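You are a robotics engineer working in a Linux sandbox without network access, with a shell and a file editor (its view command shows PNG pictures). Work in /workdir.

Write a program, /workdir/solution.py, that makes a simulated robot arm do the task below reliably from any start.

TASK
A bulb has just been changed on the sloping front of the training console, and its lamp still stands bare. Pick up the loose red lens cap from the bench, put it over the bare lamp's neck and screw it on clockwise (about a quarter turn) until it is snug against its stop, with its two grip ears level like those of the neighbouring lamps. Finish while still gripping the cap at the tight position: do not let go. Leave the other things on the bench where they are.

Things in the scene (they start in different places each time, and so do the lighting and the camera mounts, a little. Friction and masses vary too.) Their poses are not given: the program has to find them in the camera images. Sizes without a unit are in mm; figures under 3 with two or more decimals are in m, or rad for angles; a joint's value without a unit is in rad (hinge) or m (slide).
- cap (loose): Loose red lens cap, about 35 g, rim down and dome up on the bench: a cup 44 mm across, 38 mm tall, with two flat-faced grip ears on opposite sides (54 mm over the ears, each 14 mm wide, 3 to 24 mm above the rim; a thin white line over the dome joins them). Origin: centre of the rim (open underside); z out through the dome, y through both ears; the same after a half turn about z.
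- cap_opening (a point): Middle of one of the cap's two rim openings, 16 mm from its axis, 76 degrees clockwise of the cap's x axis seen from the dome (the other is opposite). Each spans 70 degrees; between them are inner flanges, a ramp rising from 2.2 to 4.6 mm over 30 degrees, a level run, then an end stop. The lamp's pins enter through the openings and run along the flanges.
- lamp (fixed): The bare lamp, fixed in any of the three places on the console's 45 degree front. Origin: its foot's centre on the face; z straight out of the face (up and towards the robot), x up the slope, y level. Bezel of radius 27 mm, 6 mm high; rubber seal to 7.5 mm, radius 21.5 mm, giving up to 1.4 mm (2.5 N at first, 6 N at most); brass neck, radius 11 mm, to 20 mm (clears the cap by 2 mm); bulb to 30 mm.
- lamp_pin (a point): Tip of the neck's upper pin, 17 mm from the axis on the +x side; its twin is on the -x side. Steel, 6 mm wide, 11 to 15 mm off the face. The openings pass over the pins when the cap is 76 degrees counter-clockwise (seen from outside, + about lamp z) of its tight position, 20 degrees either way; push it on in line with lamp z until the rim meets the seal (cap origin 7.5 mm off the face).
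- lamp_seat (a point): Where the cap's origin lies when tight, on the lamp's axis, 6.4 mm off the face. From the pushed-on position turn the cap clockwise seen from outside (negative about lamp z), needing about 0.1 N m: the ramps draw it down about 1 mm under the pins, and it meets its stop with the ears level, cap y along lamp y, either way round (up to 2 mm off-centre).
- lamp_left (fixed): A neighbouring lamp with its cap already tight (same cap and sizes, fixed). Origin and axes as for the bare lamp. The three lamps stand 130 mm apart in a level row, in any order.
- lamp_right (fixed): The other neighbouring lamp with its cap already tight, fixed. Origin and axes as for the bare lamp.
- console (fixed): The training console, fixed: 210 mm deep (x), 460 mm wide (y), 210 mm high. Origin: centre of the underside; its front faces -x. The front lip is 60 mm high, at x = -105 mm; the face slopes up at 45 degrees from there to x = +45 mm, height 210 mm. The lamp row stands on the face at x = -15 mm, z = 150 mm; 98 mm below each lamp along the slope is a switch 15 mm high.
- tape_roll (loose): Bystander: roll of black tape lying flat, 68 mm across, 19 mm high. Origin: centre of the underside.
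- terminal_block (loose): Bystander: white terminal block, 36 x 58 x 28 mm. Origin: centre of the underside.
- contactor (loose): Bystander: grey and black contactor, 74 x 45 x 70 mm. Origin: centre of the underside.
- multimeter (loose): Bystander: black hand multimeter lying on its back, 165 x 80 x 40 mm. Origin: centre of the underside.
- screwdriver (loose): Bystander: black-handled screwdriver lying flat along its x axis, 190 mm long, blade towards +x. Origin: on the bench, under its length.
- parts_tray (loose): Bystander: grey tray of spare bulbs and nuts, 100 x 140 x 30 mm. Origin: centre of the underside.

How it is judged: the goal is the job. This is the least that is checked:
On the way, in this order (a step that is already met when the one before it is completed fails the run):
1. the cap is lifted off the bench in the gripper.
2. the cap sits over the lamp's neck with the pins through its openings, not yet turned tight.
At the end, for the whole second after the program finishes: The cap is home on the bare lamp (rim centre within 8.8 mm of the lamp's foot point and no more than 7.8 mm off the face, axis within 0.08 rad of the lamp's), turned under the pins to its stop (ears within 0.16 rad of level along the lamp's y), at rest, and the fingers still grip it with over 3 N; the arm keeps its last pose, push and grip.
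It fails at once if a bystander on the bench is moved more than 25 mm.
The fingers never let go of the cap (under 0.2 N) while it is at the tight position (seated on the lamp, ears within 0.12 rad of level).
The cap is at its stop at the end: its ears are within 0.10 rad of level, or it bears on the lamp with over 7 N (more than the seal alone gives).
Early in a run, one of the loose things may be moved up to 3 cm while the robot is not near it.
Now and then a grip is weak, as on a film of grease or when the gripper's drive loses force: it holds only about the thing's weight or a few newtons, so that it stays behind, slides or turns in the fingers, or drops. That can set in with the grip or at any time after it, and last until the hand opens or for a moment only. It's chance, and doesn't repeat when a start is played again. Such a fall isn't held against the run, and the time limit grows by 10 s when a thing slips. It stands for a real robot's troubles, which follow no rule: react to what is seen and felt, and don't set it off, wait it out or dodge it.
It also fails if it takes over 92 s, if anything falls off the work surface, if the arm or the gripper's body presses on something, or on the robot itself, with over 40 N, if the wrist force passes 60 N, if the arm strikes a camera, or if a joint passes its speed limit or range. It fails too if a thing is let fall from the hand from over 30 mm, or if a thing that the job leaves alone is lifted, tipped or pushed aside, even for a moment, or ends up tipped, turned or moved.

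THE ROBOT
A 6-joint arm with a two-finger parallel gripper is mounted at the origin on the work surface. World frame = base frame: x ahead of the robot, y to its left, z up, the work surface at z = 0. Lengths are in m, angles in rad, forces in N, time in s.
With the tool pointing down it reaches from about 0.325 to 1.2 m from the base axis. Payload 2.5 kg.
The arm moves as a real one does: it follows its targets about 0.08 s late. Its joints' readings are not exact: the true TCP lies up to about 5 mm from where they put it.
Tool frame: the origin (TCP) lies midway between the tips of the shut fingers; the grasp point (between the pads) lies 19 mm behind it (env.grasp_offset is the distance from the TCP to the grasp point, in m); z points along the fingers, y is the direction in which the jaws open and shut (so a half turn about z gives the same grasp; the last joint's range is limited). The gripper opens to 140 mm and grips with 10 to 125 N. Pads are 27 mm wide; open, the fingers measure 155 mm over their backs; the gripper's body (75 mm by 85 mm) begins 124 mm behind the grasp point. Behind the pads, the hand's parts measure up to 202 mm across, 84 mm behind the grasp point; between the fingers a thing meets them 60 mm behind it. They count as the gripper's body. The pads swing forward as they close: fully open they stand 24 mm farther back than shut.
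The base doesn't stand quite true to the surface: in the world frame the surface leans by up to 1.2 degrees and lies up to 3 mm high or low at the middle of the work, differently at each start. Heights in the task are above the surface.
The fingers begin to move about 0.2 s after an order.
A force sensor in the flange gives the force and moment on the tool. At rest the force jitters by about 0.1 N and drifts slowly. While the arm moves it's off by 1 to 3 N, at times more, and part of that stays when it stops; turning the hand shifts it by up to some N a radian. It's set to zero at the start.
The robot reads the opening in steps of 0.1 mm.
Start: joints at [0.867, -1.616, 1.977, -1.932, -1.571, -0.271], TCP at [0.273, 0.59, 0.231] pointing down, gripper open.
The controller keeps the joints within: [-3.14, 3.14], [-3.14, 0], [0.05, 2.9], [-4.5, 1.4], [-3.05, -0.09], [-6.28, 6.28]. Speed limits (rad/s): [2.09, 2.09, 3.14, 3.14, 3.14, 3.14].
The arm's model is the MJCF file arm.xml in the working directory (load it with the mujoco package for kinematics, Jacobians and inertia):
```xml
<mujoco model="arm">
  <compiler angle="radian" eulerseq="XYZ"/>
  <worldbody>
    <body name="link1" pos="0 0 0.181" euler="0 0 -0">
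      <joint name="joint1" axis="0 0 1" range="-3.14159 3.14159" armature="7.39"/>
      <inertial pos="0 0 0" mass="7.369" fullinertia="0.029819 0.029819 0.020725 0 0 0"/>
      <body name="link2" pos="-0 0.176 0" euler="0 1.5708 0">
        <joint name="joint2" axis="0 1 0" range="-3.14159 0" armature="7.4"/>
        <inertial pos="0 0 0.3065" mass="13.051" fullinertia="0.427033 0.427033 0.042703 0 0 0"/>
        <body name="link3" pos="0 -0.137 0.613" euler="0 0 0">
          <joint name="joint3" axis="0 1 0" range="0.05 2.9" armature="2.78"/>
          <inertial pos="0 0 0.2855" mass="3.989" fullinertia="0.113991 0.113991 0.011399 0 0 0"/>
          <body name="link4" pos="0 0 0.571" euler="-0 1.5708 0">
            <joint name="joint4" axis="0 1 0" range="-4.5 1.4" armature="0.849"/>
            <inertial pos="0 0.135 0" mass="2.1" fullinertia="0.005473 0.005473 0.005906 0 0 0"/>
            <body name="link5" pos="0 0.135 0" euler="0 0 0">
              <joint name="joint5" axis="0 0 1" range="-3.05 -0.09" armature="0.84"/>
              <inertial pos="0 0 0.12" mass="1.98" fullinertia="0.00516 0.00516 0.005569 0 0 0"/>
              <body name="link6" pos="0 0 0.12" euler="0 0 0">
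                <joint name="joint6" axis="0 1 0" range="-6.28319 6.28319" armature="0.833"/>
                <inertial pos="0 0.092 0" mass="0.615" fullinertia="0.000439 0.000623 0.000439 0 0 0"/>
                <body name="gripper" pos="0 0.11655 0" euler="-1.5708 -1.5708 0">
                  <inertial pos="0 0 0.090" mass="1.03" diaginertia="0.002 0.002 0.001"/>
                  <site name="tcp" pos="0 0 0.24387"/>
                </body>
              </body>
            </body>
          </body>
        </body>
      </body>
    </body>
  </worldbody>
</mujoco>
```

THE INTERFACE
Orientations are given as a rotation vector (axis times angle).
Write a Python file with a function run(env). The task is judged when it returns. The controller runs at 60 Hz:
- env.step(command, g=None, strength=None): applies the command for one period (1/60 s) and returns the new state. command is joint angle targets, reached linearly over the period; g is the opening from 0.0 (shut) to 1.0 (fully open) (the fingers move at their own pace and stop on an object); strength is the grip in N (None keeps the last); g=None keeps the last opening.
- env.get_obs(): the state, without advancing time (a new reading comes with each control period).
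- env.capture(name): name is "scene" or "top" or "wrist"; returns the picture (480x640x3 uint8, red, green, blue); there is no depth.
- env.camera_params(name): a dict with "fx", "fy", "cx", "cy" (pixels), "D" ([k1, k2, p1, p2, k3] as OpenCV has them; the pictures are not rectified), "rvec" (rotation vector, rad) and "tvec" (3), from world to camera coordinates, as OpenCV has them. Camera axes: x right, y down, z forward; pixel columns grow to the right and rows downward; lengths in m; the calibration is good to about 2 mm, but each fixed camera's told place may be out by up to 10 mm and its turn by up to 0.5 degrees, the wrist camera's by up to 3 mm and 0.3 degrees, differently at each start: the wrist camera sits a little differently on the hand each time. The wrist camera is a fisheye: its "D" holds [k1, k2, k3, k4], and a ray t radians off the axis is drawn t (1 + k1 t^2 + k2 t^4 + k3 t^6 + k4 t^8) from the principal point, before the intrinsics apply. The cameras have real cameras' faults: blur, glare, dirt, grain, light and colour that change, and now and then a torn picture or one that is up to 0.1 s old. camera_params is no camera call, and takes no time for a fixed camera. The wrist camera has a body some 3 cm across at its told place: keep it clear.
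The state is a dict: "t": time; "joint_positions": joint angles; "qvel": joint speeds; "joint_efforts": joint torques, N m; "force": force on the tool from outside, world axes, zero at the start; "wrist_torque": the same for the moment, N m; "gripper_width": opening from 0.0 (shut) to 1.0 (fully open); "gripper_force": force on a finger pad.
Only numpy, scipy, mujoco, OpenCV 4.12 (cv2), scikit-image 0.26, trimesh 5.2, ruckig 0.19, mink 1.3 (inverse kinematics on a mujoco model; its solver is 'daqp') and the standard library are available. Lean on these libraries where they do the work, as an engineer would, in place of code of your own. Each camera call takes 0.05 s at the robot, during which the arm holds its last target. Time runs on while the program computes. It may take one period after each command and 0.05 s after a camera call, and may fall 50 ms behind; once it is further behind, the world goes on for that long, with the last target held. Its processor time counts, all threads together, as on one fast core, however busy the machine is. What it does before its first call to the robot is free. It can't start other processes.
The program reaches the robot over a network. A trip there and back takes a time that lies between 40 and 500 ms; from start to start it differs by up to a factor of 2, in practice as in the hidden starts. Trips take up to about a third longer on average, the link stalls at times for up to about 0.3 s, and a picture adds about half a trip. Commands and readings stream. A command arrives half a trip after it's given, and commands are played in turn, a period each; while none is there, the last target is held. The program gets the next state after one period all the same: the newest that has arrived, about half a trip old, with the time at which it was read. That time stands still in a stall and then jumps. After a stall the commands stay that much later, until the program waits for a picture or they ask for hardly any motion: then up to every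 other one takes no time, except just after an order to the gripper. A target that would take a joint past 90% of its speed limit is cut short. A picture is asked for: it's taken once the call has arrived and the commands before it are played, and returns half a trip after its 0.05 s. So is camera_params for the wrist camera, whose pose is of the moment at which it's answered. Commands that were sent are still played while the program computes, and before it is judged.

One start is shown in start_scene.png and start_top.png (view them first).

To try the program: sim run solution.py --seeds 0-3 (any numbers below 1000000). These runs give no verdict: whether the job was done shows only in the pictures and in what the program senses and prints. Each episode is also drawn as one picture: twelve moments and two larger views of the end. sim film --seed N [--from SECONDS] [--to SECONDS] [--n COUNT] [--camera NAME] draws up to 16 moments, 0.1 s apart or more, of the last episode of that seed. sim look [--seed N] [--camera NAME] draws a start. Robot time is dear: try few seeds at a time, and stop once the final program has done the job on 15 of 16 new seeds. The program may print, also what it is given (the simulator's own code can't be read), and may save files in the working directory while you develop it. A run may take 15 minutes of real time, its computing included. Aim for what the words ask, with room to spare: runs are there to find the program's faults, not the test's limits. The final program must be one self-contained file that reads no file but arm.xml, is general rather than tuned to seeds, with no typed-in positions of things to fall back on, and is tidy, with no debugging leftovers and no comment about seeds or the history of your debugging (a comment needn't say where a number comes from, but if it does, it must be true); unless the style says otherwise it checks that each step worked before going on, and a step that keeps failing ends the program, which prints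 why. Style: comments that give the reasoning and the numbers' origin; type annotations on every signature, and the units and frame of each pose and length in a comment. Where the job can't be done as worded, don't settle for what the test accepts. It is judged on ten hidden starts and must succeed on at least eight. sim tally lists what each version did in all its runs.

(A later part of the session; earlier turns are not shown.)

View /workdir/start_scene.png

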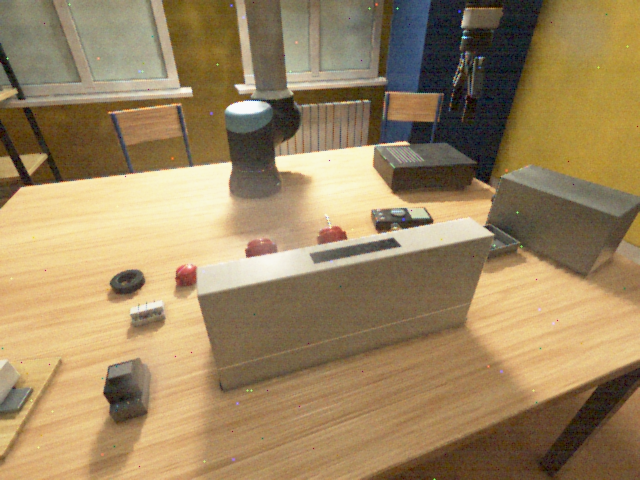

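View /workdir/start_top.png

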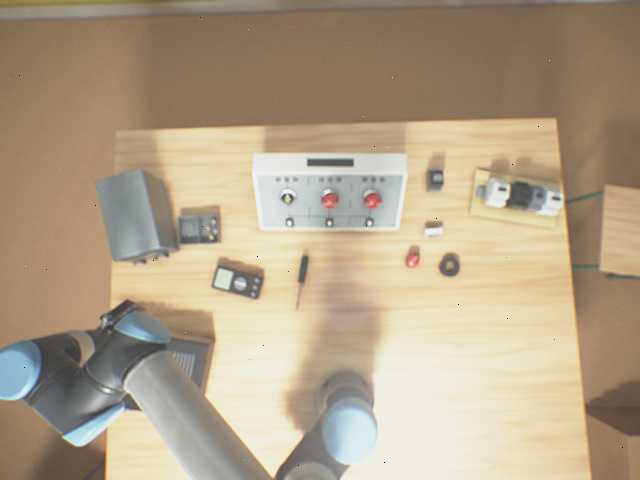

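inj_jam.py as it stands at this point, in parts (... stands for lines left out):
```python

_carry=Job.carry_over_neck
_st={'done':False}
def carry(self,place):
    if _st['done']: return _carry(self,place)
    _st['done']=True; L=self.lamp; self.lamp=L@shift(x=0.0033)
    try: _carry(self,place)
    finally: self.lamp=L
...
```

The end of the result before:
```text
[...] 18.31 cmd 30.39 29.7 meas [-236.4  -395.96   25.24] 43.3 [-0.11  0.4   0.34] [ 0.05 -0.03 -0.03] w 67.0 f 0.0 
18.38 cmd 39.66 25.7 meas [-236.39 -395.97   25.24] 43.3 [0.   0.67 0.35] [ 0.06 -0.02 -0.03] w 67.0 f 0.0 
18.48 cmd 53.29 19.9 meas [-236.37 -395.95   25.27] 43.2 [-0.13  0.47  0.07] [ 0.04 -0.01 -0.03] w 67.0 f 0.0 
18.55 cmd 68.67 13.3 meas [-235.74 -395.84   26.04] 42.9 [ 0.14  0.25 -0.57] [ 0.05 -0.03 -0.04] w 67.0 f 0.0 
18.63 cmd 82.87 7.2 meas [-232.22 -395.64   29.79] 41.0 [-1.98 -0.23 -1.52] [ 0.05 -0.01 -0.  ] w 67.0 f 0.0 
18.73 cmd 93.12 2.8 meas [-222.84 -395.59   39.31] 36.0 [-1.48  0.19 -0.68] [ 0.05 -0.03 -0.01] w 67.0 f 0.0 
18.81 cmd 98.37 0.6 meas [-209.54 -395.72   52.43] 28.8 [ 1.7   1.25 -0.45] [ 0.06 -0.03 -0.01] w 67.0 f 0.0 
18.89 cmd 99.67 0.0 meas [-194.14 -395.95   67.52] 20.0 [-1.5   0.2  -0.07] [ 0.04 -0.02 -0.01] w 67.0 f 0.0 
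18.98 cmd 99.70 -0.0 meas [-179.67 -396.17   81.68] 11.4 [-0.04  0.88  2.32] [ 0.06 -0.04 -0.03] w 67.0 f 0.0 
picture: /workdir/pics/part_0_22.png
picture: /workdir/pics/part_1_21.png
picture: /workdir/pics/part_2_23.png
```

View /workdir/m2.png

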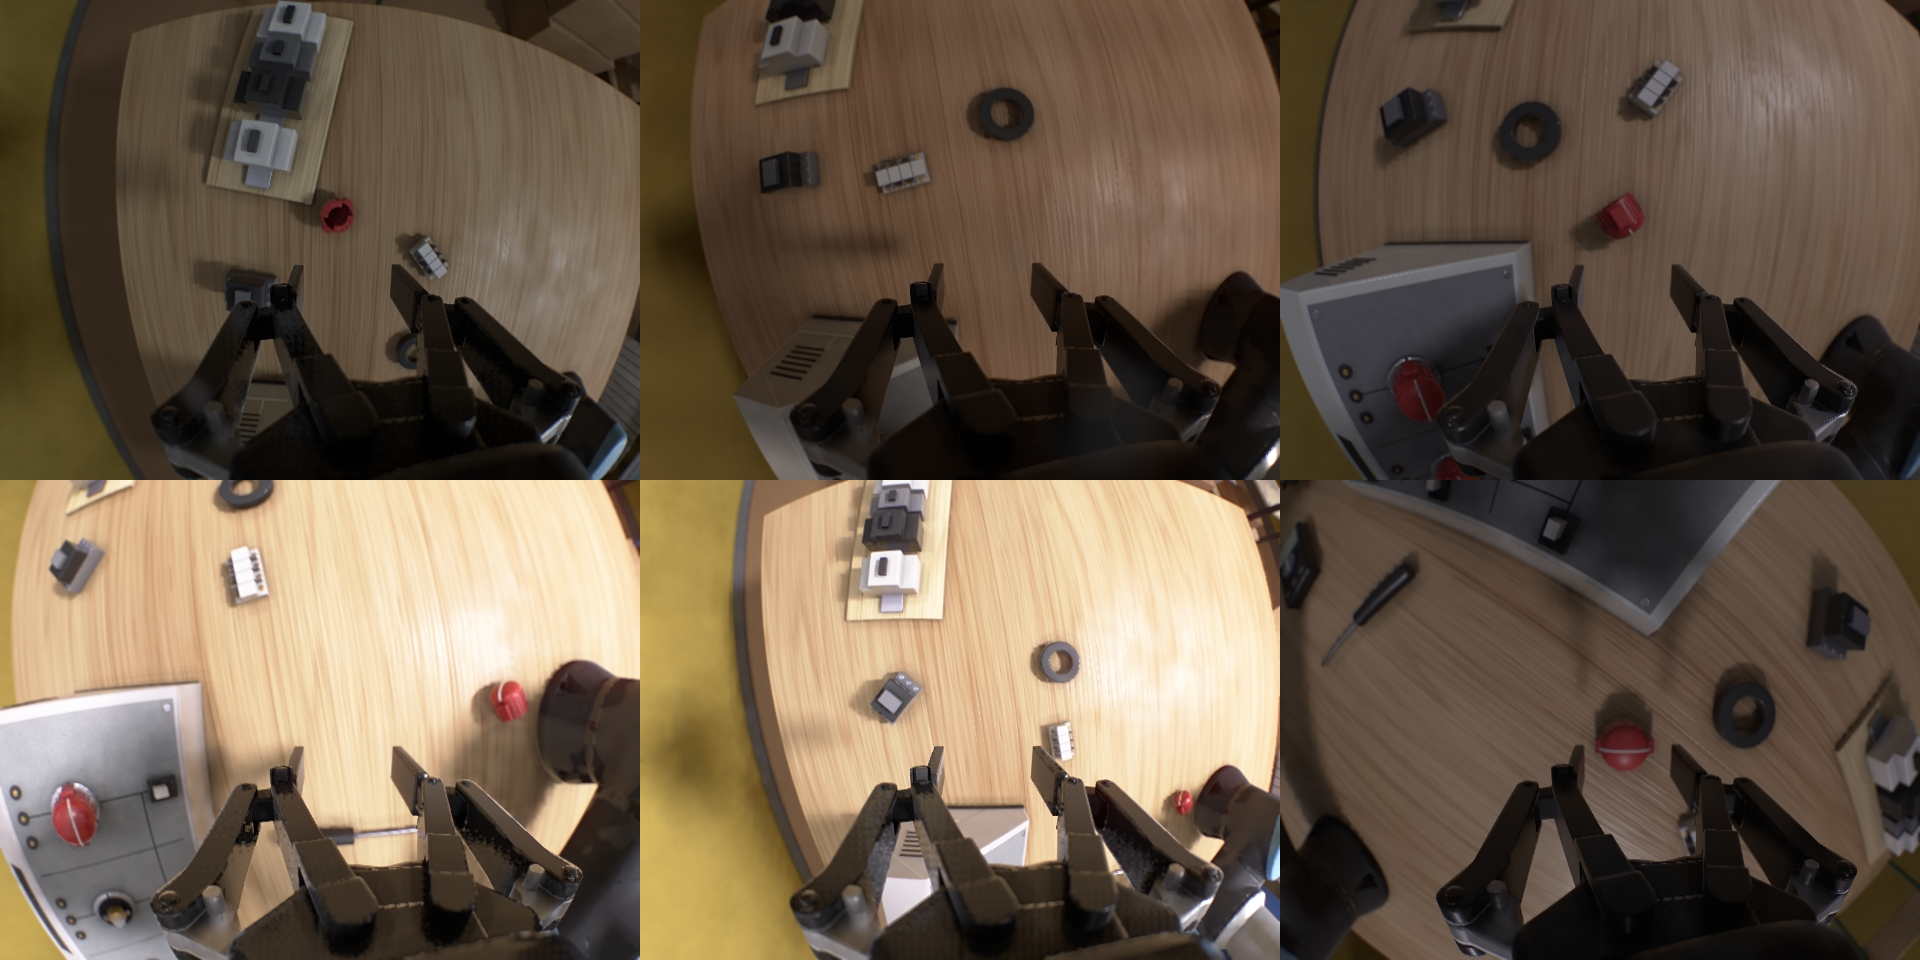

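```bash
cd /workdir; cat > solution.py <<'E'
"""Put the loose red lens cap on the console's bare lamp and turn it to its stop.

The cap clears the neck by only 2 mm, less than the errors of the arm (5 mm) and of the cameras'
told places. So the top camera only says where to look. The wrist camera then measures the lamp
and the cap from close by, each at opposite rolls of the wrist. A roll moves the last joint alone,
so it gives a stereo baseline free of the other joints' errors, and shows where the tool's axis
lies in the picture. The last millimetres and the last degrees are found by touch.

Units are m, rad, N and s unless a comment says otherwise. A Pose is a 4x4 transform. The frames:
  world   the robot's base, as the joint readings have it
  tool    origin at the TCP, z along the fingers, y along the jaws' travel; a `hand` is its pose in the world
  camera  x right, y down, z forward
  lamp    origin at the bare lamp's foot, z out of the face, x up the slope, y level
  cap     origin at the rim's centre, z out through the dome, y through the ears
A cap's `height` and `angle` are its origin's lamp z and its turn about lamp z (0 is ears level).
"""
from __future__ import annotations

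import itertools
from collections.abc import Callable, Sequence
from dataclasses import dataclass, field
from functools import partial
from typing import Any, TypeVar

import cv2
import mink
import mujoco
import numpy as np
import ruckig
from numpy.linalg import inv, norm
from scipy.interpolate import CubicSpline
from scipy.optimize import least_squares
from scipy.spatial.transform import Rotation
from skimage.draw import disk
from skimage.feature import peak_local_max

Array = np.ndarray
Pose = np.ndarray
Result = TypeVar("Result")

MM = 1e-3  # m

# The robot, from its description.
PERIOD = 1 / 60  # s
JOINT_SPEEDS = np.array([2.09, 2.09, 3.14, 3.14, 3.14, 3.14])  # rad/s, the limits
FULL_OPENING = 140 * MM  # between the pads
REACH = (0.325, 1.2)  # m from the base axis, tool pointing down

# The parts, from the task.
LAMP_PITCH = 130 * MM  # along lamp y
LAMP_HEIGHT = 150 * MM  # of a lamp's foot above the bench
SLOPE = np.pi / 4  # of the console's face
SEAL_TOP = 7.5 * MM  # cap height at which the rim meets the seal
SEAT = 6.4 * MM  # cap height when tight
ENTRY_ANGLE = np.radians(76)  # cap angle at which the openings pass the pins
EAR_SPAN = 54 * MM  # along cap y
CAP_RADIUS = 22 * MM

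# Choices.
STANDOFF = 80 * MM  # lamp z for travelling: 35 mm above the neighbours' domes
ABOVE_BULB = 36 * MM  # cap height 6 mm short of the bulb
ABOVE_SEAL = 12 * MM  # cap height with the pins (11 to 15 mm) in the openings, still clear of the seal
PICK_OPENING = 67 * MM  # between the pads: about 6 mm beside each ear, and little reach towards bystanders
LIGHT_GRIP = 16.0  # N: ample for 35 g, yet a cap that catches slides in the pads before the wrist is overloaded
FIRM_GRIP = 40.0  # N: the 14 mm wide ears pry the pads apart only above 40 N x 14 mm = 0.56 N m
TOUCH_FORCE = 1.8  # N: under the seal's first 2.5 N, over the sensor's 0.5 N wander at a creep
PRESS_FORCE = 5.5  # N: squeezes the seal to about the seat's height, so the ramps have little to do
STOP_TORQUE = 0.25  # N m: well over the 0.1 N m of turning
JAM_TORQUE = 0.45  # N m: too much anywhere short of the stop
TRIES = 3

# Standard deviations of a fit's starting guess, in the moved frame: x, y, z (m), then turns about them (rad).
# A zero holds that coordinate fixed.
FIXED = (0.0,) * 6
MOUNT_SIGMA = (0.002, 0.002, 0.002, 0.004, 0.004, 0.004)  # the told mount is out by up to 3 mm and 0.3 degrees
LAMP_SIGMA = (0.01, 0.01, 0.01, 0.02, 0.02, 0.02)


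class Failure(Exception):
    """A step did not work; the message says why."""


# ---------------------------------------------------------------- geometry

def pose(rotvec: Sequence[float], position: Sequence[float]) -> Pose:
    """The pose with this rotation vector (rad) and origin (m), both in the parent frame."""
    out = np.eye(4)
    out[:3, :3] = cv2.Rodrigues(np.array(rotvec, float))[0]
    out[:3, 3] = position
    return out


def shift(x: float = 0.0, y: float = 0.0, z: float = 0.0) -> Pose:
    """`frame @ shift(...)` moves a frame along its own axes (m)."""
    return pose((0, 0, 0), (x, y, z))


def turn(x: float = 0.0, y: float = 0.0, z: float = 0.0) -> Pose:
    """`frame @ turn(...)` turns a frame about its own axes (rotation vector, rad)."""
    return pose((x, y, z), (0, 0, 0))


def nudge(step: Array) -> Pose:
    """The pose for six numbers: a shift (m), then a rotation vector (rad)."""
    return pose(step[3:], step[:3])


def difference(a: Pose, b: Pose) -> Array:
    """The six numbers, in a's frame, for which `a @ nudge(...)` is b."""
    step = inv(a) @ b
    return np.r_[step[:3, 3], Rotation.from_matrix(step[:3, :3]).as_rotvec()]


def apply(frame: Pose, points: Array) -> Array:
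    """Points (m) given in `frame`, expressed in its parent."""
    return points @ frame[:3, :3].T + frame[:3, 3]


FLIP = turn(x=np.pi)  # `frame @ FLIP` is a hand pointing down that frame's z, camera on its +x side
# The cap in the tool frame, pads on its ears. With the rim 4 mm beyond the TCP the pads cover
# most of the ears, and the fingertips stay clear of the bench and of the lamp's bezel.
HELD = shift(z=4 * MM) @ FLIP


# ---------------------------------------------------------------- pictures

class Lens:
    """A camera's projection, and its told pose in the world."""

    def __init__(self, params: dict[str, Any]) -> None:
        self.matrix = np.array([[params["fx"], 0, params["cx"]], [0, params["fy"], params["cy"]], [0, 0, 1]])
        self.distortion = np.array(params["D"], float)
        self.model = cv2.fisheye if len(self.distortion) == 4 else cv2
        self.told_pose = inv(pose(params["rvec"], params["tvec"]))

    def project(self, points: Array) -> Array:
        """Pixels of points in the camera frame (m)."""
        zero = np.zeros(3)
        points = np.ascontiguousarray(points.reshape(1, -1, 3))
        return self.model.projectPoints(points, zero, zero, self.matrix, self.distortion)[0].reshape(-1, 2)

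    def ray(self, pixel: Array) -> Array:
        """Unit direction of a pixel, in the camera frame."""
        flat = self.model.undistortPoints(np.array(pixel, float).reshape(1, 1, 2), self.matrix, self.distortion)
        ray = np.r_[flat.ravel(), 1.0]
        return ray / norm(ray)


class View:
    """One picture. The camera's pose in the world is `carrier @ mount`.

    For the wrist camera the carrier is the hand, and `opening` (m) that of the fingers. For a fixed
    camera the carrier is its told pose. The mount is passed in wherever it's needed: it is fitted too.
    """

    def __init__(self, picture: Array, lens: Lens, carrier: Pose, opening: float | None = None) -> None:
        self.lens, self.carrier, self.opening = lens, carrier, opening
        red, green, blue = cv2.split(cv2.GaussianBlur(picture.astype(np.float32), (0, 0), 0.7))
        self.layers = {
            "grey": (red + green + blue) / 3 + 10,  # the 10 keeps ratios to it calm in the dark
            "green": green,  # white against red is sharpest here
            # Wood and brass fall evenly from red to blue and score about 0; blue is capped so it can't count as red.
            "red": red - 2 * green + np.minimum(blue, green + 0.15 * red),
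        }

    def sample(self, layer: str, pixels: Array) -> Array:
        """A layer's values at an (n, m, 2) array of pixel positions."""
        pixels = pixels.astype(np.float32)
        return cv2.remap(self.layers[layer], pixels[..., 0], pixels[..., 1], cv2.INTER_CUBIC,
                         borderMode=cv2.BORDER_REPLICATE)

    def sees(self, points: Array, mount: Pose) -> Array:
        """Which points (carrier frame, m) are inside the picture and not behind the gripper."""
        pixels = self.lens.project(apply(inv(mount), points))
        seen = ((pixels > 8) & (pixels < (631, 471))).all(axis=1)
        if self.opening is not None:
            # Cut each line of sight with three planes through the fingers' width; there the gripper is
            # two fingers that draw back as they open, and a palm. All sizes carry a margin.
            eye = mount[:3, 3]
            tips = 4 * MM - 24 * MM * (self.opening / FULL_OPENING) ** 2.5  # tool z
            for side in (-16 * MM, 0.0, 16 * MM):  # tool x
                part = (side - eye[0]) / (points[:, 0] - eye[0])
                _, y, z = (eye + part[:, None] * (points - eye)).T
                solid = (z < tips) & ((abs(y) > self.opening / 2 - 3 * MM) | (z < -125 * MM))
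                seen &= ~((part > 0) & (part < 1) & solid)
        return seen

    def red_spots(self, mount: Pose, level: float) -> list[Array]:
        """Cap-sized red spots within reach, reddest first, as world points (m) at world z = `level`."""
        camera = self.carrier @ mount
        radius = self.lens.matrix[0, 0] * CAP_RADIUS / (camera[2, 3] - level)  # px
        redness = self.layers["red"] / (3 * self.layers["grey"])
        # Comparing with the surroundings cancels the light's colour. In sample pictures caps scored 0.09 to 0.21.
        around = cv2.GaussianBlur(redness, (0, 0), 1.3 * radius)
        score = cv2.GaussianBlur(redness, (0, 0), 0.43 * radius) - around
        spots = []
        for row, column in peak_local_max(score, min_distance=int(1.7 * radius), threshold_abs=0.05, num_peaks=8):
            rows, columns = disk((row, column), 1.7 * radius, shape=score.shape)
            red = redness[rows, columns] > around[row, column] + score[row, column] / 3
            ray = camera[:3, :3] @ self.lens.ray(np.array([columns[red].mean(), rows[red].mean()]))
            if ray[2] < -0.4:  # flatter rays look past the bench
                spots.append(camera[:3, 3] + ray * (level - camera[2, 3]) / ray[2])
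        return [spot for spot in spots if REACH[0] < norm(spot[:2]) < REACH[1]]


# ---------------------------------------------------------------- what the things look like

@dataclass
class Edge:
    """Points on a thing at which a picture should show an edge or a thin line."""

    points: Array  # m, in the thing's frame
    ahead: Array  # for each point, one a little further along; outlines run anticlockwise as seen
    layer: str
    kind: str  # the layer "rise"s or "fall"s on leaving the outline, or shows a "dark" or a "light" line
    floor: float  # least contrast, as a share of the local brightness
    sigma: float  # px: how far a match is trusted


@dataclass
class Model:
    """A thing's fixed edges, and the convex red solids (corner points, m, its frame) that make its outline."""

    markings: list[Edge]
    solids: list[Array] = field(default_factory=list)

    def edges(self, view: View, mount: Pose, thing: Pose) -> list[Edge]:
        """The edges in a view of the thing at world pose `thing`."""
        if not self.solids:
            return self.markings
        eye = (inv(thing) @ view.carrier @ mount)[:3, 3]
        # Glossy red mirrors its surroundings at grazing angles, so the outline is trusted little.
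        return self.markings + [Edge(*outline(self.solids, eye), "red", "fall", 0.12, 3.0)]


def curve(corners: Array) -> tuple[Array, Array]:
    """An Edge's `points` and `ahead` for a polyline."""
    return (corners[1:] + corners[:-1]) / 2, corners[1:]


def ring(radius: float, z: float, count: int = 48) -> Array:
    """A closed polyline about the z axis (m)."""
    angle = np.linspace(0, 2 * np.pi, count + 1)
    return np.c_[radius * np.cos(angle), radius * np.sin(angle), np.full(count + 1, z)]


def outline(solids: list[Array], eye: Array) -> tuple[Array, Array]:
    """An Edge's `points` and `ahead`, every 2 mm, for convex solids seen from `eye` (all m, one frame)."""
    sight = solids[0].mean(axis=0) - eye
    basis = Rotation.align_vectors([sight], [[0, 0, 1]])[0].as_matrix()

    def flat(points: Array) -> Array:
        """Perspective onto the plane through the first solid, in mm."""
        local = (points - eye) @ basis
        return (local[:, :2] / local[:, 2:] * norm(sight) / MM).astype(np.float32)

    hulls = [solid[cv2.convexHull(flat(solid), clockwise=True, returnPoints=False)[:, 0]] for solid in solids]
    polygons = [flat(hull) for hull in hulls]
    points, ahead = [], []
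    for hull, own in zip(hulls, polygons):
        arc = np.r_[0, np.cumsum(norm(np.roll(own, -1, axis=0) - own, axis=1))]
        at = np.arange(0, arc[-1], 2.0)
        before, here, after = (
            np.stack([np.interp(at + offset, arc[:-1], axis, period=arc[-1]) for axis in hull.T], axis=1)
            for offset in (-0.3, 0.0, 0.3))
        outer = [all(cv2.pointPolygonTest(other, point.tolist(), True) < -1 for other in polygons if other is not own)
                 for point in flat(here)]
        points.append(here[outer])
        ahead.append((here + after - before)[outer])
    return np.vstack(points), np.vstack(ahead)


def panel_lines(slot: int, ends: list[tuple[float, float, float, float]]) -> tuple[Array, Array]:
    """An Edge's `points` and `ahead` (m, lamp frame) for lines (x0, y0, x1, y1), given in mm from the middle lamp."""
    pieces = []
    for x0, y0, x1, y1 in ends:
        count = int(np.hypot(x1 - x0, y1 - y0) / 8) + 2
        corners = np.linspace((x0, y0, 0.6), (x1, y1, 0.6), count) * MM  # the panel stands 0.6 mm proud
        pieces.append(curve(corners - (0, slot * LAMP_PITCH, 0)))
    points, ahead = zip(*pieces)
    return np.vstack(points), np.vstack(ahead)


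def console_model(slot: int) -> Model:
    """The dark panel's border, the seal and the printed lines, in the lamp frame.

    `slot` is the bare lamp's place along lamp y: -1, 0 or 1. The seal's size is the task's; the
    panel's figures (mm from the middle lamp) were measured in wrist pictures of the console.
    """
    top, bottom, side = 78.6, -120.8, 218.8
    border = [(top, -210, top, 210), (70, side, -112, side), (bottom, 210, bottom, -210), (-112, -side, 70, -side)]
    printed = [(68, y, -104, y) for y in (-65, 65)] + [(-32, y, -70, y) for y in (-130, 0, 130)]
    printed.append((-75, -125, -75, 125))
    return Model([
        Edge(*panel_lines(slot, border), "grey", "rise", 0.05, 2.0),
        Edge(*curve(ring(21.5 * MM, 7 * MM)), "grey", "rise", 0.10, 1.0),
        Edge(*panel_lines(slot, printed), "grey", "dark", 0.03, 2.0),
    ])


def cap_model() -> Model:
    """The white line and the red body, in the cap frame.

    The dome is taken as the top 12 mm, by its look in pictures. The line stands 0.9 mm above it:
    with that figure the seal is felt at the height that the task gives.
    """
    dome = [ring(CAP_RADIUS * np.cos(up), (26 + 12 * np.sin(up)) * MM, 32) for up in np.linspace(0, 1.5, 8)]
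    body = np.vstack([ring(CAP_RADIUS, 0, 32), *dome])
    ears = [np.array(list(itertools.product((-7, 7), (20 * side, 27 * side), (3, 24)))) * MM for side in (-1, 1)]
    line = np.array([(0, y, 26.9 + 12 * np.sqrt(1 - (y / 22) ** 2)) for y in range(-17, 18, 2)]) * MM
    return Model([Edge(*curve(line), "green", "light", 0.08, 0.5)], [body, *ears])


CAP = cap_model()


# ---------------------------------------------------------------- fitting models to pictures
# Throughout, `thing` is a pose in the world and `mount` the camera's pose on its carrier.

def contrast(edge: Edge, across: Callable[[float], Array], brightness: Array) -> Array:
    """An edge's strength in units of its floor; `across(k)` gives its layer k px along the normal."""
    if edge.kind == "rise":
        strength = across(1) - across(-1)
    elif edge.kind == "fall":
        strength = across(-1) - across(1)
    elif edge.kind == "dark":  # the last term keeps plain steps from passing as lines
        strength = (across(2) + across(-2)) / 2 - across(0) - abs(across(2) - across(-2)) / 4
    else:
        strength = across(0) - (across(2.5) + across(-2.5)) / 2
    return strength / (edge.floor * brightness)


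def trace(lens: Lens, points: Array, ahead: Array) -> tuple[Array, Array, Array]:
    """Pixels, unit tangents and unit outward normals of edge points (camera frame, m)."""
    pixels = lens.project(points)
    along = lens.project(ahead) - pixels
    along /= norm(along, axis=1, keepdims=True) + 1e-12
    return pixels, along, np.c_[-along[:, 1], along[:, 0]]


def support(view: View, mount: Pose, guesses: list[Pose], edge: Edge) -> Array:
    """For each guessed world pose, how well the picture shows the edge right there (0 to 1)."""
    to_camera = inv(view.carrier @ mount)
    points, ahead = (np.vstack([apply(to_camera @ guess, part[::2]) for guess in guesses])
                     for part in (edge.points, edge.ahead))
    pixels, _, normal = (part.reshape(len(guesses), -1, 2) for part in trace(view.lens, points, ahead))

    def across(step: float) -> Array:
        return view.sample(edge.layer, pixels + step * normal)

    return np.clip(contrast(edge, across, view.sample("grey", pixels)) / 3, 0, 1).mean(axis=1)


@dataclass
class Matches:
    """Edge points (m, the thing's frame), the pixels they were found at, and how many were sought."""

    points: Array
    pixels: Array
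    normal: Array
    sought: int

    def misses(self, view: View, mount: Pose, thing: Pose) -> Array:
        """How far (px, across the edge) the points would be drawn from where they were found."""
        if not len(self.points):
            return np.zeros(0)
        drawn = view.lens.project(apply(inv(view.carrier @ mount) @ thing, self.points))
        return ((drawn - self.pixels) * self.normal).sum(axis=1)


def match(view: View, mount: Pose, thing: Pose, edge: Edge, reach: float) -> Matches:
    """Seek each visible point of an edge along its normal, up to `reach` px either way."""
    to_carrier = inv(view.carrier) @ thing
    seen = view.sees(apply(to_carrier, edge.points), mount)
    if not seen.any():
        return Matches(np.zeros((0, 3)), np.zeros((0, 2)), np.zeros((0, 2)), 0)
    to_camera = inv(mount) @ to_carrier
    pixels, along, normal = trace(view.lens, apply(to_camera, edge.points[seen]), apply(to_camera, edge.ahead[seen]))
    offsets = np.arange(-reach - 0.5, reach + 0.6, 0.5)
    grid = pixels[:, None] + offsets[:, None] * normal[:, None]

    def across(step: float) -> Array:
        """Averaged over 3 px along the edge, against grain."""
        return sum(view.sample(edge.layer, grid + (step * normal + k * along)[:, None]) for k in (-1, 0, 1)) / 3

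    strength = contrast(edge, across, view.sample("grey", grid).mean(axis=1, keepdims=True))
    best = strength[:, 1:-1].argmax(axis=1) + 1
    before, peak, after = (strength[np.arange(len(best)), best + k] for k in (-1, 0, 1))
    good = (peak >= before) & (peak >= after) & (peak > 1)
    offset = offsets[best] + 0.25 * (before - after) / np.minimum(before - 2 * peak + after, -1e-9)  # parabola's top
    return Matches(edge.points[seen][good], (pixels + offset[:, None] * normal)[good], normal[good], int(seen.sum()))


def agreement(view: View, mount: Pose, thing: Pose, model: Model) -> list[float]:
    """For each of the model's edges, the share of its visible points that the picture shows within 1.2 px."""
    found = [match(view, mount, thing, edge, 2) for edge in model.edges(view, mount, thing)]
    return [float((abs(each.misses(view, mount, thing)) < 1.2).sum() / max(each.sought, 1)) for each in found]


def fit(views: list[View], model: Model, thing: Pose, thing_sigma: Sequence[float], mount: Pose,
        reaches: Sequence[float], mount_sigma: Sequence[float] = FIXED) -> tuple[Pose, Pose]:
    """Refine `thing` and `mount`, matching afresh with each of the narrowing `reaches` (px)."""
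    sigma = np.r_[thing_sigma, mount_sigma]
    free = sigma > 0

    def poses(x: Array) -> tuple[Pose, Pose]:
        step = np.zeros(12)
        step[free] = x * sigma[free]
        return thing @ nudge(step[:6]), mount @ nudge(step[6:])

    def residuals(x: Array, found: list[tuple[View, Edge, Matches]], scale: float) -> Array:
        """Gaussian for the priors; Cauchy for the matches, so that glare, dirt and tears count for little."""
        new_thing, new_mount = poses(x)
        out = [x]
        for view, edge, matches in found:
            miss = matches.misses(view, new_mount, new_thing) / scale
            out.append(np.sign(miss) * np.sqrt(np.log1p(miss ** 2)) * scale / edge.sigma)
        return np.concatenate(out)

    x = np.zeros(free.sum())
    for reach in reaches:
        now_thing, now_mount = poses(x)
        found = [(view, edge, match(view, now_mount, now_thing, edge, reach))
                 for view in views for edge in model.edges(view, now_mount, now_thing)]
        x = least_squares(residuals, x, args=(found, max(0.5, reach / 4)), max_nfev=6, ftol=1e-3).x
    return poses(x)


# ---------------------------------------------------------------- finding the things

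DOME = 28 * MM  # lamp z of the middle of the red that a fitted cap shows


def rough_lamp(view: View) -> tuple[Pose, int]:
    """The bare lamp's world pose, to about 15 mm, and its slot, from the top picture.

    Two red spots one or two pitches apart may be the capped lamps. Of all such readings, the one
    wins whose panel border and black seal the picture shows best.
    """
    mount = np.eye(4)
    spots = view.red_spots(mount, LAMP_HEIGHT + DOME * np.cos(SLOPE))
    readings = []
    for right, left in itertools.permutations(spots, 2):
        row = left - right
        for right_slot, left_slot, slot in ((-1, 0, 1), (-1, 1, 0), (0, 1, -1)):
            if row[1] <= 0 or abs(norm(row) - (left_slot - right_slot) * LAMP_PITCH) > 20 * MM:
                continue
            between = pose((0, 0, np.arctan2(-row[0], row[1])), (left + right) / 2) @ turn(y=-SLOPE)
            lamp = between @ shift(y=(slot - (left_slot + right_slot) / 2) * LAMP_PITCH, z=-DOME)
            border, seal, _ = console_model(slot).markings
            lamp, _ = fit([view], Model([border]), lamp, (0.01, 0.01, 0, 0.03, 0, 0.03), mount, (4, 3, 2))
            lamp = pose((0, 0, np.arctan2(-lamp[0, 1], lamp[1, 1])), lamp[:3, 3]) @ turn(y=-SLOPE)  # stand it level
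            near = [lamp @ shift(x * MM, y * MM) for x in range(-9, 10, 3) for y in range(-9, 10, 3)]
            score = support(view, mount, [lamp], border)[0] + support(view, mount, near, seal).max()
            readings.append((score, lamp, slot))
    if not readings:
        raise Failure("the top picture shows no pair of capped lamps")
    _, lamp, slot = readings[int(np.argmax([score for score, _, _ in readings]))]
    return lamp, slot


def rough_cap(view: View, mount: Pose, lamp: Pose, slot: int) -> Array:
    """The loose cap's middle (world, m): the reddest spot that is not one of the capped lamps."""
    eye = (view.carrier @ mount)[:3, 3]
    domes = [apply(lamp, np.array([0, (other - slot) * LAMP_PITCH, DOME])) for other in (-1, 0, 1) if other != slot]
    for spot in view.red_spots(mount, 20 * MM):
        sight = (spot - eye) / norm(spot - eye)
        if all(norm(np.cross(dome - eye, sight)) > 35 * MM for dome in domes):
            return spot
    raise Failure("no loose cap is seen within reach")


def check_console(view: View, mount: Pose, lamp: Pose, model: Model) -> None:
    """Fail unless the picture shows the console at the world pose `lamp`; glare may take one kind of edge."""
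    shares = agreement(view, mount, lamp, model)
    if np.mean(shares) < 0.6:
        raise Failure("the picture shows {:.0%} of the panel's border, {:.0%} of the seal and {:.0%} of the "
                      "printed lines".format(*shares))


def locate_cap(view: View, mount: Pose, guess: Pose, yaws: Sequence[float], spread: float,
               sigma: Sequence[float]) -> Pose:
    """The cap's world pose, sought at `yaws` about the guess's z and up to `spread` (m) across its white line."""
    guesses = [guess @ turn(z=yaw) @ shift(x=x) for yaw in yaws for x in np.arange(-spread, spread + MM, 1.5 * MM)]
    best = guesses[support(view, mount, guesses, CAP.markings[0]).argmax()]
    cap, _ = fit([view], CAP, best, sigma, mount, (6, 3, 2))
    line, rim = agreement(view, mount, cap, CAP)
    if line < 0.6 or rim < 0.25:
        raise Failure(f"the cap is not seen dome up ({line:.0%} of its white line and {rim:.0%} of its outline found)")
    return cap


# ---------------------------------------------------------------- the robot

class Robot:
    """Motion and gripper. `target` is the hand last commanded; `hand` the one last read, a trip or so behind."""

    def __init__(self, env: Any) -> None:
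        self.config = mink.Configuration(mujoco.MjModel.from_xml_path("arm.xml"))
        self.task = mink.FrameTask("tcp", "site", position_cost=1.0, orientation_cost=1.0)
        self.env = env
        self.state = env.get_obs()
        self.joints = np.array(self.state["joint_positions"])
        self.target = self.forward(self.joints)

    def forward(self, joints: Array) -> Pose:
        """The hand (world) at these joint angles."""
        self.config.update(joints)
        return self.config.get_transform_frame_to_world("tcp", "site").as_matrix()

    def inverse(self, hand: Pose, near: Array) -> Array:
        """The joint angles close to `near` that give this hand (world)."""
        self.config.update(near)
        self.task.set_target(mink.SE3.from_matrix(hand))
        for _ in range(20):
            step = mink.solve_ik(self.config, [self.task], 1.0, "daqp", damping=1e-8)
            self.config.integrate_inplace(step, 1.0)
            if abs(step).max() < 1e-4:
                break
        if norm(self.task.compute_error(self.config)) > 1e-3:
            raise Failure("a pose is out of the arm's reach")
        return self.config.q.copy()

    @property
    def hand(self) -> Pose:
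        return self.forward(np.array(self.state["joint_positions"]))

    @property
    def opening(self) -> float:
        """Between the pads, m."""
        return self.state["gripper_width"] * FULL_OPENING

    @property
    def wrench(self) -> Array:
        """Force (N) and moment (N m) on the tool, world axes."""
        return np.r_[self.state["force"], self.state["wrist_torque"]]

    def step(self, hand: Pose | None = None) -> None:
        """One period, towards a new hand (world) or holding the last."""
        if hand is not None:
            self.joints, self.target = self.inverse(hand, self.joints), hand
        self.state = self.env.step(self.joints)

    def hold(self, seconds: float) -> None:
        for _ in range(round(seconds / PERIOD)):
            self.step()

    def wait_for(self, done: Callable[[], bool], seconds: float) -> bool:
        for _ in range(round(seconds / PERIOD)):
            if done():
                return True
            self.step()
        return False

    def settle(self) -> None:
        """Let the readings catch up with the commands. Under load they never quite do, hence the limit."""
        self.wait_for(lambda: abs(self.state["joint_positions"] - self.joints).max() < 3e-4, 1.2)

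    def mean_wrench(self) -> Array:
        readings = []
        for _ in range(10):
            self.step()
            readings.append(self.wrench)
        return np.mean(readings, axis=0)

    def move(self, goal: Pose, speed: float = 0.5, spin: float = 2.0, ramp: float = 0.35) -> None:
        """Go straight to the hand `goal` (world) at up to `speed` (m/s) and `spin` (rad/s), reached in `ramp` s."""
        step = difference(self.target, goal)
        knots = np.linspace(0, 1, 4 + int(norm(step[:3]) / 0.04 + norm(step[3:]) / 0.2))
        path = [self.joints]
        for part in knots[1:]:
            path.append(self.inverse(self.target @ nudge(part * step), path[-1]))
        spline = CubicSpline(knots, path)
        # The path's length in seconds at full speed, with no joint above 65% of its limit.
        length = max(norm(step[:3]) / speed, norm(step[3:]) / spin,
                     (abs(spline(knots, 1)) / (0.65 * JOINT_SPEEDS)).max(), 1e-3)
        plan, timing = ruckig.InputParameter(1), ruckig.Trajectory(1)
        plan.target_position = [length]
        plan.max_velocity, plan.max_acceleration, plan.max_jerk = [1.0], [1 / ramp], [7 / ramp]
        ruckig.Ruckig(1).calculate(plan, timing)
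        for time in np.arange(PERIOD, timing.duration + PERIOD, PERIOD):
            self.joints = spline(timing.at_time(min(time, timing.duration))[0][0] / length)
            self.step()
        self.target = goal

    def order_fingers(self, opening: float, strength: float = LIGHT_GRIP) -> None:
        """Start the fingers towards `opening` (m) with `strength` (N)."""
        self.state = self.env.step(self.joints, g=opening / FULL_OPENING, strength=strength)

    def release(self) -> None:
        self.order_fingers(PICK_OPENING)
        if not self.wait_for(lambda: abs(self.opening - PICK_OPENING) < 2 * MM, 3.0):
            raise Failure("the fingers do not open")

    def grip(self) -> None:
        self.order_fingers(0.0)
        self.wait_for(lambda: self.opening < EAR_SPAN + 2 * MM, 2.5)
        self.hold(0.2)  # for the force to build

    def on_ears(self) -> bool:
        """Whether the opening is that of the ears, which read 1 mm narrower at 16 N and 2 mm at 40 N."""
        return EAR_SPAN - 4 * MM < self.opening < EAR_SPAN + 1 * MM

    def check_grip(self, least: float = LIGHT_GRIP / 2) -> None:
        """Fail unless the pads are on the ears with at least `least` N."""
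        force = self.state["gripper_force"]
        if not self.on_ears() or force < least:
            raise Failure(f"the grip is weak or lost: the fingers read {self.opening / MM:.1f} mm and {force:.1f} N")


# ---------------------------------------------------------------- the job

class Job:
    def __init__(self, env: Any) -> None:
        self.env = env
        self.robot = Robot(env)
        self.top = Lens(env.camera_params("top"))
        self.wrist = Lens(env.camera_params("wrist"))
        self.mount = inv(self.robot.target) @ self.wrist.told_pose  # the wrist camera in the tool frame
        self.held = HELD  # the cap in the tool frame
        self.tare = np.zeros(6)  # the wrench with the cap touching nothing
        # The bare lamp's pose (world) and slot, and where the loose cap was last seen (world, m).
        self.lamp, self.slot, self.spot = self.retry("reading the top picture", self.read_overview)
        self.console = console_model(self.slot)

    def say(self, text: str) -> None:
        print(f"[{self.robot.state['t']:5.1f} s] {text}")

    def retry(self, what: str, action: Callable[[], Result], tries: int = TRIES) -> Result:
        for _ in range(tries - 1):
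            try:
                return action()
            except Failure as failure:
                self.say(f"{what} again, because {failure}")
        return action()

    def overview(self) -> View:
        """A top picture, rid of its hot pixels."""
        return View(cv2.medianBlur(self.env.capture("top"), 3), self.top, self.top.told_pose)

    def read_overview(self) -> tuple[Pose, int, Array]:
        view = self.overview()
        lamp, slot = rough_lamp(view)
        return lamp, slot, rough_cap(view, np.eye(4), lamp, slot)

    def look(self) -> View:
        """A wrist picture at rest: the arm follows 0.08 s late, and a picture may be 0.1 s old."""
        self.robot.hold(0.25)
        picture = self.env.capture("wrist")
        self.robot.step()
        return View(picture, self.wrist, self.robot.target, self.robot.opening)

    # ------------------------------------------------------------ the lamp

    def sight_lamp(self, guess: Pose, spread: float) -> tuple[View, Pose]:
        """A picture and the lamp's world pose in it, sought up to `spread` (m) along the face from `guess`."""
        view = self.look()
        steps = np.arange(-spread, spread + MM, 3 * MM)
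        guesses = [guess @ shift(x, y) for x in steps for y in steps]
        border, seal, _ = self.console.markings
        score = support(view, self.mount, guesses, border) + support(view, self.mount, guesses, seal)
        lamp, _ = fit([view], self.console, guesses[score.argmax()], LAMP_SIGMA, self.mount, (10, 6, 3, 2))
        check_console(view, self.mount, lamp, self.console)
        return view, lamp

    def survey_lamp(self) -> None:
        """Measure the lamp and the camera's mount, with the arm as it will stand when it fits the cap."""
        self.robot.move(self.lamp @ shift(z=STANDOFF) @ FLIP)
        view, lamp = self.retry("looking", partial(self.sight_lamp, self.lamp, 30 * MM))
        views = [view]
        for angle in (ENTRY_ANGLE, -ENTRY_ANGLE):
            # Fully open, the fingertips are 24 mm behind the TCP and pass above the neighbours' domes.
            self.robot.move(lamp @ shift(z=30 * MM) @ turn(z=angle) @ FLIP)
            views.append(self.retry("looking", partial(self.sight_lamp, lamp, 6 * MM))[0])
        lamp, mount = fit(views, self.console, lamp, LAMP_SIGMA, self.mount, (8, 5, 3, 2), MOUNT_SIGMA)
        self.robot.move(lamp @ shift(z=STANDOFF) @ turn(z=-ENTRY_ANGLE) @ FLIP)
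        for view in views:
            check_console(view, mount, lamp, self.console)
        self.lamp, self.mount = lamp, mount
        self.say(f"bare lamp at {lamp[:3, 3].round(3)} m")

    # ------------------------------------------------------------ the cap on the bench

    def on_bench(self, point: Array) -> Pose:
        """The world pose on the bench below a world point (m). The console, standing on it, gives its lean."""
        bench = self.lamp @ turn(y=SLOPE) @ shift(z=-LAMP_HEIGHT)
        x, y, _ = apply(inv(bench), point)
        return bench @ shift(x, y)

    def clear_above(self, place: Pose) -> Pose:
        """The hand (world) above a pose on the bench from which straight moves clear everything.

        It is 40 mm above the tallest bystander, and at least STANDOFF in front of the face's plane,
        as is then all of a straight line to another such hand or to the lamp's standoff.
        """
        off_face = apply(inv(self.lamp), place[:3, 3])[2]
        return place @ shift(z=max(110 * MM, (STANDOFF - off_face) / np.cos(SLOPE))) @ FLIP

    def glance_at_cap(self) -> Pose:
        """The cap's world pose to a few mm, its x axis pointing to the robot's right rather than its left."""
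        facing = turn(z=-np.pi / 2)
        # Standing 40 mm back puts the cap in the picture above the fingers.
        self.robot.move(self.clear_above(self.on_bench(self.spot) @ facing @ shift(x=-40 * MM)))
        view = self.look()
        expected = self.spot
        try:
            self.spot = rough_cap(view, self.mount, self.lamp, self.slot)
        except Failure:
            self.spot = rough_cap(self.overview(), np.eye(4), self.lamp, self.slot)
        if norm(self.spot - expected) > 80 * MM:
            raise Failure("the cap is far from where it was")
        yaws = np.radians(np.arange(-90, 90, 4))
        return locate_cap(view, self.mount, self.on_bench(self.spot) @ facing, yaws, 9 * MM,
                          (0.005, 0.005, 0.002, 0, 0, 0.1))

    def confirm_cap(self, guess: Pose) -> View:
        """A picture that shows the cap near the world pose `guess`."""
        view = self.look()
        locate_cap(view, self.mount, guess, [0.0], 9 * MM, (0.005, 0.005, 0.002, 0, 0, 0.1))
        return view

    def find_cap(self) -> Pose:
        """The cap's world pose, from pictures on both sides of its white line. Ends above it, ready to grip."""
        near_side = self.retry("looking", self.glance_at_cap)
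        far_side = near_side @ turn(z=np.pi)  # the same cap; this way round the hand has less to roll at the lamp
        views = []
        # Short of a half turn, the roll has a definite direction. The fingertips pass 20 mm above the dome.
        for side in (near_side @ turn(z=0.2), far_side):
            self.robot.move(side @ shift(z=60 * MM) @ FLIP)
            views.append(self.retry("looking", partial(self.confirm_cap, far_side), 2))
        cap, _ = fit(views, CAP, far_side, (0.005, 0.005, 0.005, 0, 0, 0.1), self.mount, (6, 3, 2))
        above_bench = difference(self.on_bench(cap[:3, 3]), cap)[2]
        if abs(above_bench) > 10 * MM or any(agreement(view, self.mount, cap, CAP)[0] < 0.6 for view in views):
            raise Failure("the two pictures of the cap disagree")
        self.say(f"cap at {cap[:3, 3].round(3)} m")
        return cap

    # ------------------------------------------------------------ the cap in the hand

    def measure_held(self, tolerance: float) -> None:
        """Update the cap's place along tool x; fail if it seems to have moved more than `tolerance` (m).

        The pads fix its y and its yaw. Sliding along the fingers or tipping in them also moves the
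        white line in the picture, and one picture can't tell which it was: so a slip is not
        allowed for, but undone with a fresh grip.
        """
        view = self.look()
        self.robot.check_grip(0.0)
        cap = locate_cap(view, self.mount, view.carrier @ self.held, [0.0], 3 * MM, (0.003, 0, 0, 0, 0, 0))
        held = inv(view.carrier) @ cap
        moved = difference(self.held, held)[0]
        if abs(moved) > tolerance:
            raise Failure(f"the cap's white line has moved {moved / MM:.1f} mm in the fingers")
        self.held = held

    def check_held(self, tolerance: float) -> None:
        """`measure_held`, with a second picture in case the first is faulty."""
        self.retry("looking", partial(self.measure_held, tolerance), 2)

    def hand_for(self, height: float, angle: float) -> Pose:
        """The hand (world) that has the held cap on the lamp's axis at this height (m) and angle."""
        return self.lamp @ shift(z=height) @ turn(z=angle) @ inv(self.held)

    def cap_on_lamp(self, hand: Pose) -> tuple[float, float]:
        """The held cap's height (m) and angle with this hand (world)."""
        cap = inv(self.lamp) @ hand @ self.held
        return cap[2, 3], np.arctan2(cap[1, 0], cap[0, 0])

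    def load(self) -> tuple[float, float, float]:
        """The lamp's push on the cap along and across lamp z (N), and its moment about lamp z (N m)."""
        force, moment = (self.robot.wrench - self.tare).reshape(2, 3) @ self.lamp[:3, :3]
        return force[2], norm(force[:2]), moment[2]

    def pick(self, cap: Pose) -> None:
        """Grip the cap at world pose `cap` by its ears, and see that it comes along."""
        robot = self.robot
        self.held = HELD
        robot.move(cap @ inv(HELD), speed=0.1)
        robot.grip()
        robot.check_grip()
        # Were the cap to stay behind, after 9 mm the pads would still be on its ears and could slide back.
        robot.move(cap @ shift(z=9 * MM) @ inv(HELD), speed=0.1, ramp=0.2)
        self.check_held(1.3 * MM)
        robot.check_grip()
        robot.move(self.clear_above(cap), speed=0.35, ramp=0.25)
        robot.check_grip()
        self.say("cap lifted")

    def carry_over_neck(self) -> None:
        """Bring the cap over the neck, pins through the openings.

        Only the cap's place in the fingers is checked here, not their force: the neck is by now
        the nearest place where a weak grip can be renewed.
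        """
        robot = self.robot
        robot.move(self.hand_for(STANDOFF, ENTRY_ANGLE), speed=0.35, spin=1.5)
        robot.check_grip(0.0)
        robot.move(self.hand_for(ABOVE_BULB, ENTRY_ANGLE), speed=0.15, ramp=0.2)
        self.check_held(0.7 * MM)
        self.tare = robot.mean_wrench()
        # The link is too slow to stop on a touch here; the light grip limits the force instead.
        robot.move(self.hand_for(ABOVE_SEAL, ENTRY_ANGLE), speed=0.02, ramp=0.2)
        robot.settle()
        along, across, _ = self.load()
        if max(along, across) > 6:
            raise Failure(f"the cap caught on the lamp ({along:.0f} N along the neck, {across:.0f} N across)")
        self.say("cap over the neck")

    def set_down(self, place: Pose) -> None:
        """Lower what the fingers hold onto the bench at the world pose `place`."""
        robot = self.robot
        if norm(robot.target[:3, 3] - place[:3, 3]) > 40 * MM:
            robot.move(self.clear_above(place), speed=0.3, spin=1.5)
            # A cap that has slid to the fingertips hangs some 20 mm low, so this is as far as is safe.
            robot.move(place @ shift(z=22 * MM) @ inv(HELD), speed=0.2)
        robot.settle()
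        if robot.on_ears():  # else pushing on would tip it; on the ears, the bench sets it straight
            robot.move(place @ shift(z=2 * MM) @ inv(HELD), speed=0.03, ramp=0.2)

    def back_out(self, place: Pose | None) -> None:
        """Get back to an empty hand clear of everything; a cap still held goes back to `place` (world)."""
        robot = self.robot
        if norm(robot.target[:3, 3] - self.lamp[:3, 3]) < STANDOFF:
            robot.move(self.hand_for(STANDOFF, ENTRY_ANGLE), speed=0.05)
        if place is not None and 30 * MM < robot.opening < PICK_OPENING - 5 * MM:
            self.set_down(place)
        robot.release()
        below = self.on_bench(robot.target[:3, 3])
        if norm(robot.target[:3, 3] - below[:3, 3]) < 40 * MM:
            robot.move(robot.target @ shift(z=-55 * MM), speed=0.15)  # off the cap before any roll
        robot.move(self.clear_above(below))

    def fetch_cap(self) -> None:
        place = None
        try:
            place = self.find_cap()
            self.pick(place)
            self.carry_over_neck()
        except Failure:
            self.back_out(place)
            raise

    # ------------------------------------------------------------ the cap on the lamp

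    def press(self) -> None:
        """Feel for the seal, and squeeze it to the seat's height."""
        robot = self.robot
        self.tare = robot.mean_wrench()
        height = ABOVE_SEAL
        felt: list[float] = []  # cap heights of the latest readings in a row that show a touch
        while len(felt) < 3:
            robot.check_grip()
            reached, _ = self.cap_on_lamp(robot.hand)
            if reached < SEAL_TOP - 3 * MM:
                raise Failure("the seal was not felt")
            felt = felt + [reached] if self.load()[0] > TOUCH_FORCE else []
            # Past the seal's 1.4 mm the force rises by about 90 N/mm. Leading the last reading by no more
            # than 0.9 mm keeps within the seal, however late that reading is.
            height = min(height, max(height - 3 * MM * PERIOD, reached - 0.9 * MM))
            robot.step(self.hand_for(height, ENTRY_ANGLE))
        robot.move(self.hand_for(felt[0] - (SEAL_TOP - SEAT), ENTRY_ANGLE), speed=0.005, ramp=0.1)
        self.say(f"seal felt {felt[0] / MM:.1f} mm off the face")

    def screw(self) -> None:
        """Turn clockwise, pressing on the seal, until the stop is felt."""
        robot = self.robot
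        robot.order_fingers(0.0, FIRM_GRIP)
        start, angle = self.cap_on_lamp(robot.target)
        height, resisted = start, 0
        while resisted < 3:
            _, reached = self.cap_on_lamp(robot.hand)
            # Early on, a grip that isn't firm is easily renewed; later it is better to try for the stop.
            robot.check_grip(0.7 * FIRM_GRIP if 0.7 < reached < 1.1 else LIGHT_GRIP / 2)
            if reached < -0.09:
                raise Failure("the stop was not felt")
            push, _, torque = self.load()
            resisted = resisted + 1 if torque > (STOP_TORQUE if reached < 0.06 else JAM_TORQUE) else 0
            # The stop's moment rises by about 0.3 N m a degree, so the last 2 degrees are a creep.
            angle -= np.clip(4 * (angle - 0.02), 0.05, 0.45) * PERIOD
            # 0.02 mm/s per N on 90 N/mm is a loop of 1.8 /s: stable with up to 0.8 s of delay.
            height += np.clip(0.02 * (push - PRESS_FORCE), -0.3, 0.5) * MM * PERIOD
            height = np.clip(height, start - 0.6 * MM, start + 0.8 * MM)
            robot.step(self.hand_for(height, angle))
        # The commands ran ahead of the readings: come back to just past where the stop was felt.
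        robot.move(self.hand_for(height, reached - 0.005), spin=0.2, ramp=0.1)
        if reached > 0.08:
            raise Failure(f"the cap jammed {np.degrees(reached):.0f} degrees short of level")

    def see_angle(self) -> float:
        """The angle of the cap on the lamp, by its white line; it may have turned in a weak grip."""
        view = self.look()
        _, angle = self.cap_on_lamp(view.carrier)
        guess = self.lamp @ shift(z=SEAT) @ turn(z=angle)
        yaws = np.radians(np.arange(-40, 41, 4))
        cap = locate_cap(view, self.mount, guess, yaws, 3 * MM, (0.002, 0.002, 0, 0, 0, 0.1))
        return difference(self.lamp, cap)[5]

    def tighten(self) -> None:
        self.press()
        self.screw()
        angle = self.retry("looking", self.see_angle)
        self.robot.check_grip()
        push, _, torque = self.load()
        report = (f"ears {np.degrees(angle):.1f} degrees off level, {torque:.2f} N m against the stop, "
                  f"push {push:.1f} N, grip {self.robot.state['gripper_force']:.0f} N")
        if abs(angle) > 0.07 or torque < STOP_TORQUE / 2:
            raise Failure(f"the cap is not at its stop: {report}")
        self.say(f"cap tight: {report}")

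    def regrip_on_lamp(self) -> None:
        """Take a fresh grip while the neck holds the cap, and return to just above the seal."""
        robot = self.robot
        height, angle = self.cap_on_lamp(robot.target)
        if angle < 0.5:  # the cap may not be let go within 0.12 rad of level
            robot.move(self.hand_for(height, 0.5), spin=0.45, ramp=0.2)
        angle = self.retry("looking", self.see_angle)
        if angle < 0.18:
            robot.move(self.hand_for(height, angle), spin=0.45, ramp=0.2)
            raise Failure("the grip is too weak to turn the cap back, and it may not be let go where it is")
        robot.release()
        self.held = HELD
        height = (SEAL_TOP + SEAT) / 2  # it rests on the seal, or is drawn down by the ramps
        robot.move(self.hand_for(height, angle), speed=0.03, spin=0.8, ramp=0.2)
        robot.grip()
        robot.check_grip()
        self.check_held(3.5 * MM)  # it may have sagged by the neck's 2 mm of play
        robot.move(self.hand_for(height, ENTRY_ANGLE), speed=0.01, spin=0.45, ramp=0.2)
        robot.move(self.hand_for(ABOVE_SEAL, ENTRY_ANGLE), speed=0.02, ramp=0.2)
        robot.settle()

    def tighten_afresh(self) -> None:
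        self.regrip_on_lamp()
        self.tighten()

    def run(self) -> None:
        self.retry("surveying the lamp", self.survey_lamp, 2)
        self.robot.order_fingers(PICK_OPENING)
        self.retry("fetching the cap", self.fetch_cap)
        try:
            self.tighten()
        except Failure as failure:
            self.say(f"taking a fresh grip, because {failure}")
            self.retry("taking a fresh grip", self.tighten_afresh)


def run(env: Any) -> None:
    """Do the job and return still gripping the cap, or print why it was given up."""
    try:
        Job(env).run()
    except Failure as failure:
        print(f"Stopped, because {failure}")
E
sed -i 's/shift(x=0.0033)/shift(y=0.0035)/; s/def carry(self,place)/def carry(self)/; s/_carry(self,place)/_carry(self)/' inj_jam.py
cat > inj_weak.py <<'E'

# fake a low force reading just after the test lift, and again late in the turn, until the hand opens
_st={'weak':False,'n':0,'late':False}
_ch=Job.check_held
def ch(self,t):
    _st['n']+=1
    if _st['n']==1: _st['weak']=True
    return _ch(self,t)
Job.check_held=ch
_load=Job.load
def load(self):
    if not _st['late'] and self.cap_on_lamp(self.robot.hand)[1]<0.05: _st['late']=_st['weak']=True
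    return _load(self)
Job.load=load
_step=Rec.step
def step(s,q,g=None,strength=None):
    if g is not None and g>0.3: _st['weak']=False
    o=dict(_step(s,q,g,strength))
    if _st['weak']: o['gripper_force']=1.5
    return o
Rec.step=step
E
awk 'length>120' solution.py; sh dev.sh 16 inj_jam.py; sh dev.sh 22 inj_weak.py
```

```text
seed 16: ran (61.35 s, 0.14 s of it while the program computed)
  peaks (forces smoothed over 0.04 s; joint_speed as a share of its limit): {'wrist_N': 8.67, 'joint_speed': 0.64}
  printed:
    [  9.0 s] bare lamp at [0.635 0.071 0.149] m
    [ 15.6 s] cap at [ 0.454 -0.231  0.005] m
    [ 19.6 s] cap lifted
    [ 34.2 s] fetching the cap again, because the cap caught on the lamp (2 N along the neck, 8 N across)
    [ 41.0 s] cap at [ 0.453 -0.231  0.005] m
    [ 45.0 s] cap lifted
    [ 50.2 s] cap over the neck
    [ 53.6 s] seal felt 7.3 mm off the face
    [ 59.6 s] cap tight: ears -1.0 degrees off level, 0.26 N m against the stop, push 5.0 N, grip 46 N
    d/r2115410.pkl
seed 16 drawn, picture: /workdir/pics/film_22_16.png
1 run
seed 22: ran (57.89 s, 0.17 s of it while the program computed)
  peaks (forces smoothed over 0.04 s; joint_speed as a share of its limit): {'wrist_N': 5.24, 'joint_speed': 0.64}
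  printed:
    [  7.9 s] bare lamp at [0.62  0.177 0.143] m
    [ 14.2 s] cap at [ 0.455 -0.23  -0.002] m
    [ 20.0 s] fetching the cap again, because the grip is weak or lost: the fingers read 53.2 mm and 1.5 N
    [ 26.4 s] cap at [ 0.455 -0.23  -0.002] m
    [ 30.0 s] cap lifted
    [ 35.1 s] cap over the neck
    [ 37.8 s] seal felt 7.2 mm off the face
    [ 41.1 s] taking a fresh grip, because the grip is weak or lost: the fingers read 51.7 mm and 1.5 N
    [ 51.2 s] seal felt 7.5 mm off the face
    [ 56.3 s] cap tight: ears -0.5 degrees off level, 0.24 N m against the stop, push 5.0 N, grip 46 N
    d/r2121903.pkl
seed 22 drawn, picture: /workdir/pics/film_23_22.png
1 run
```

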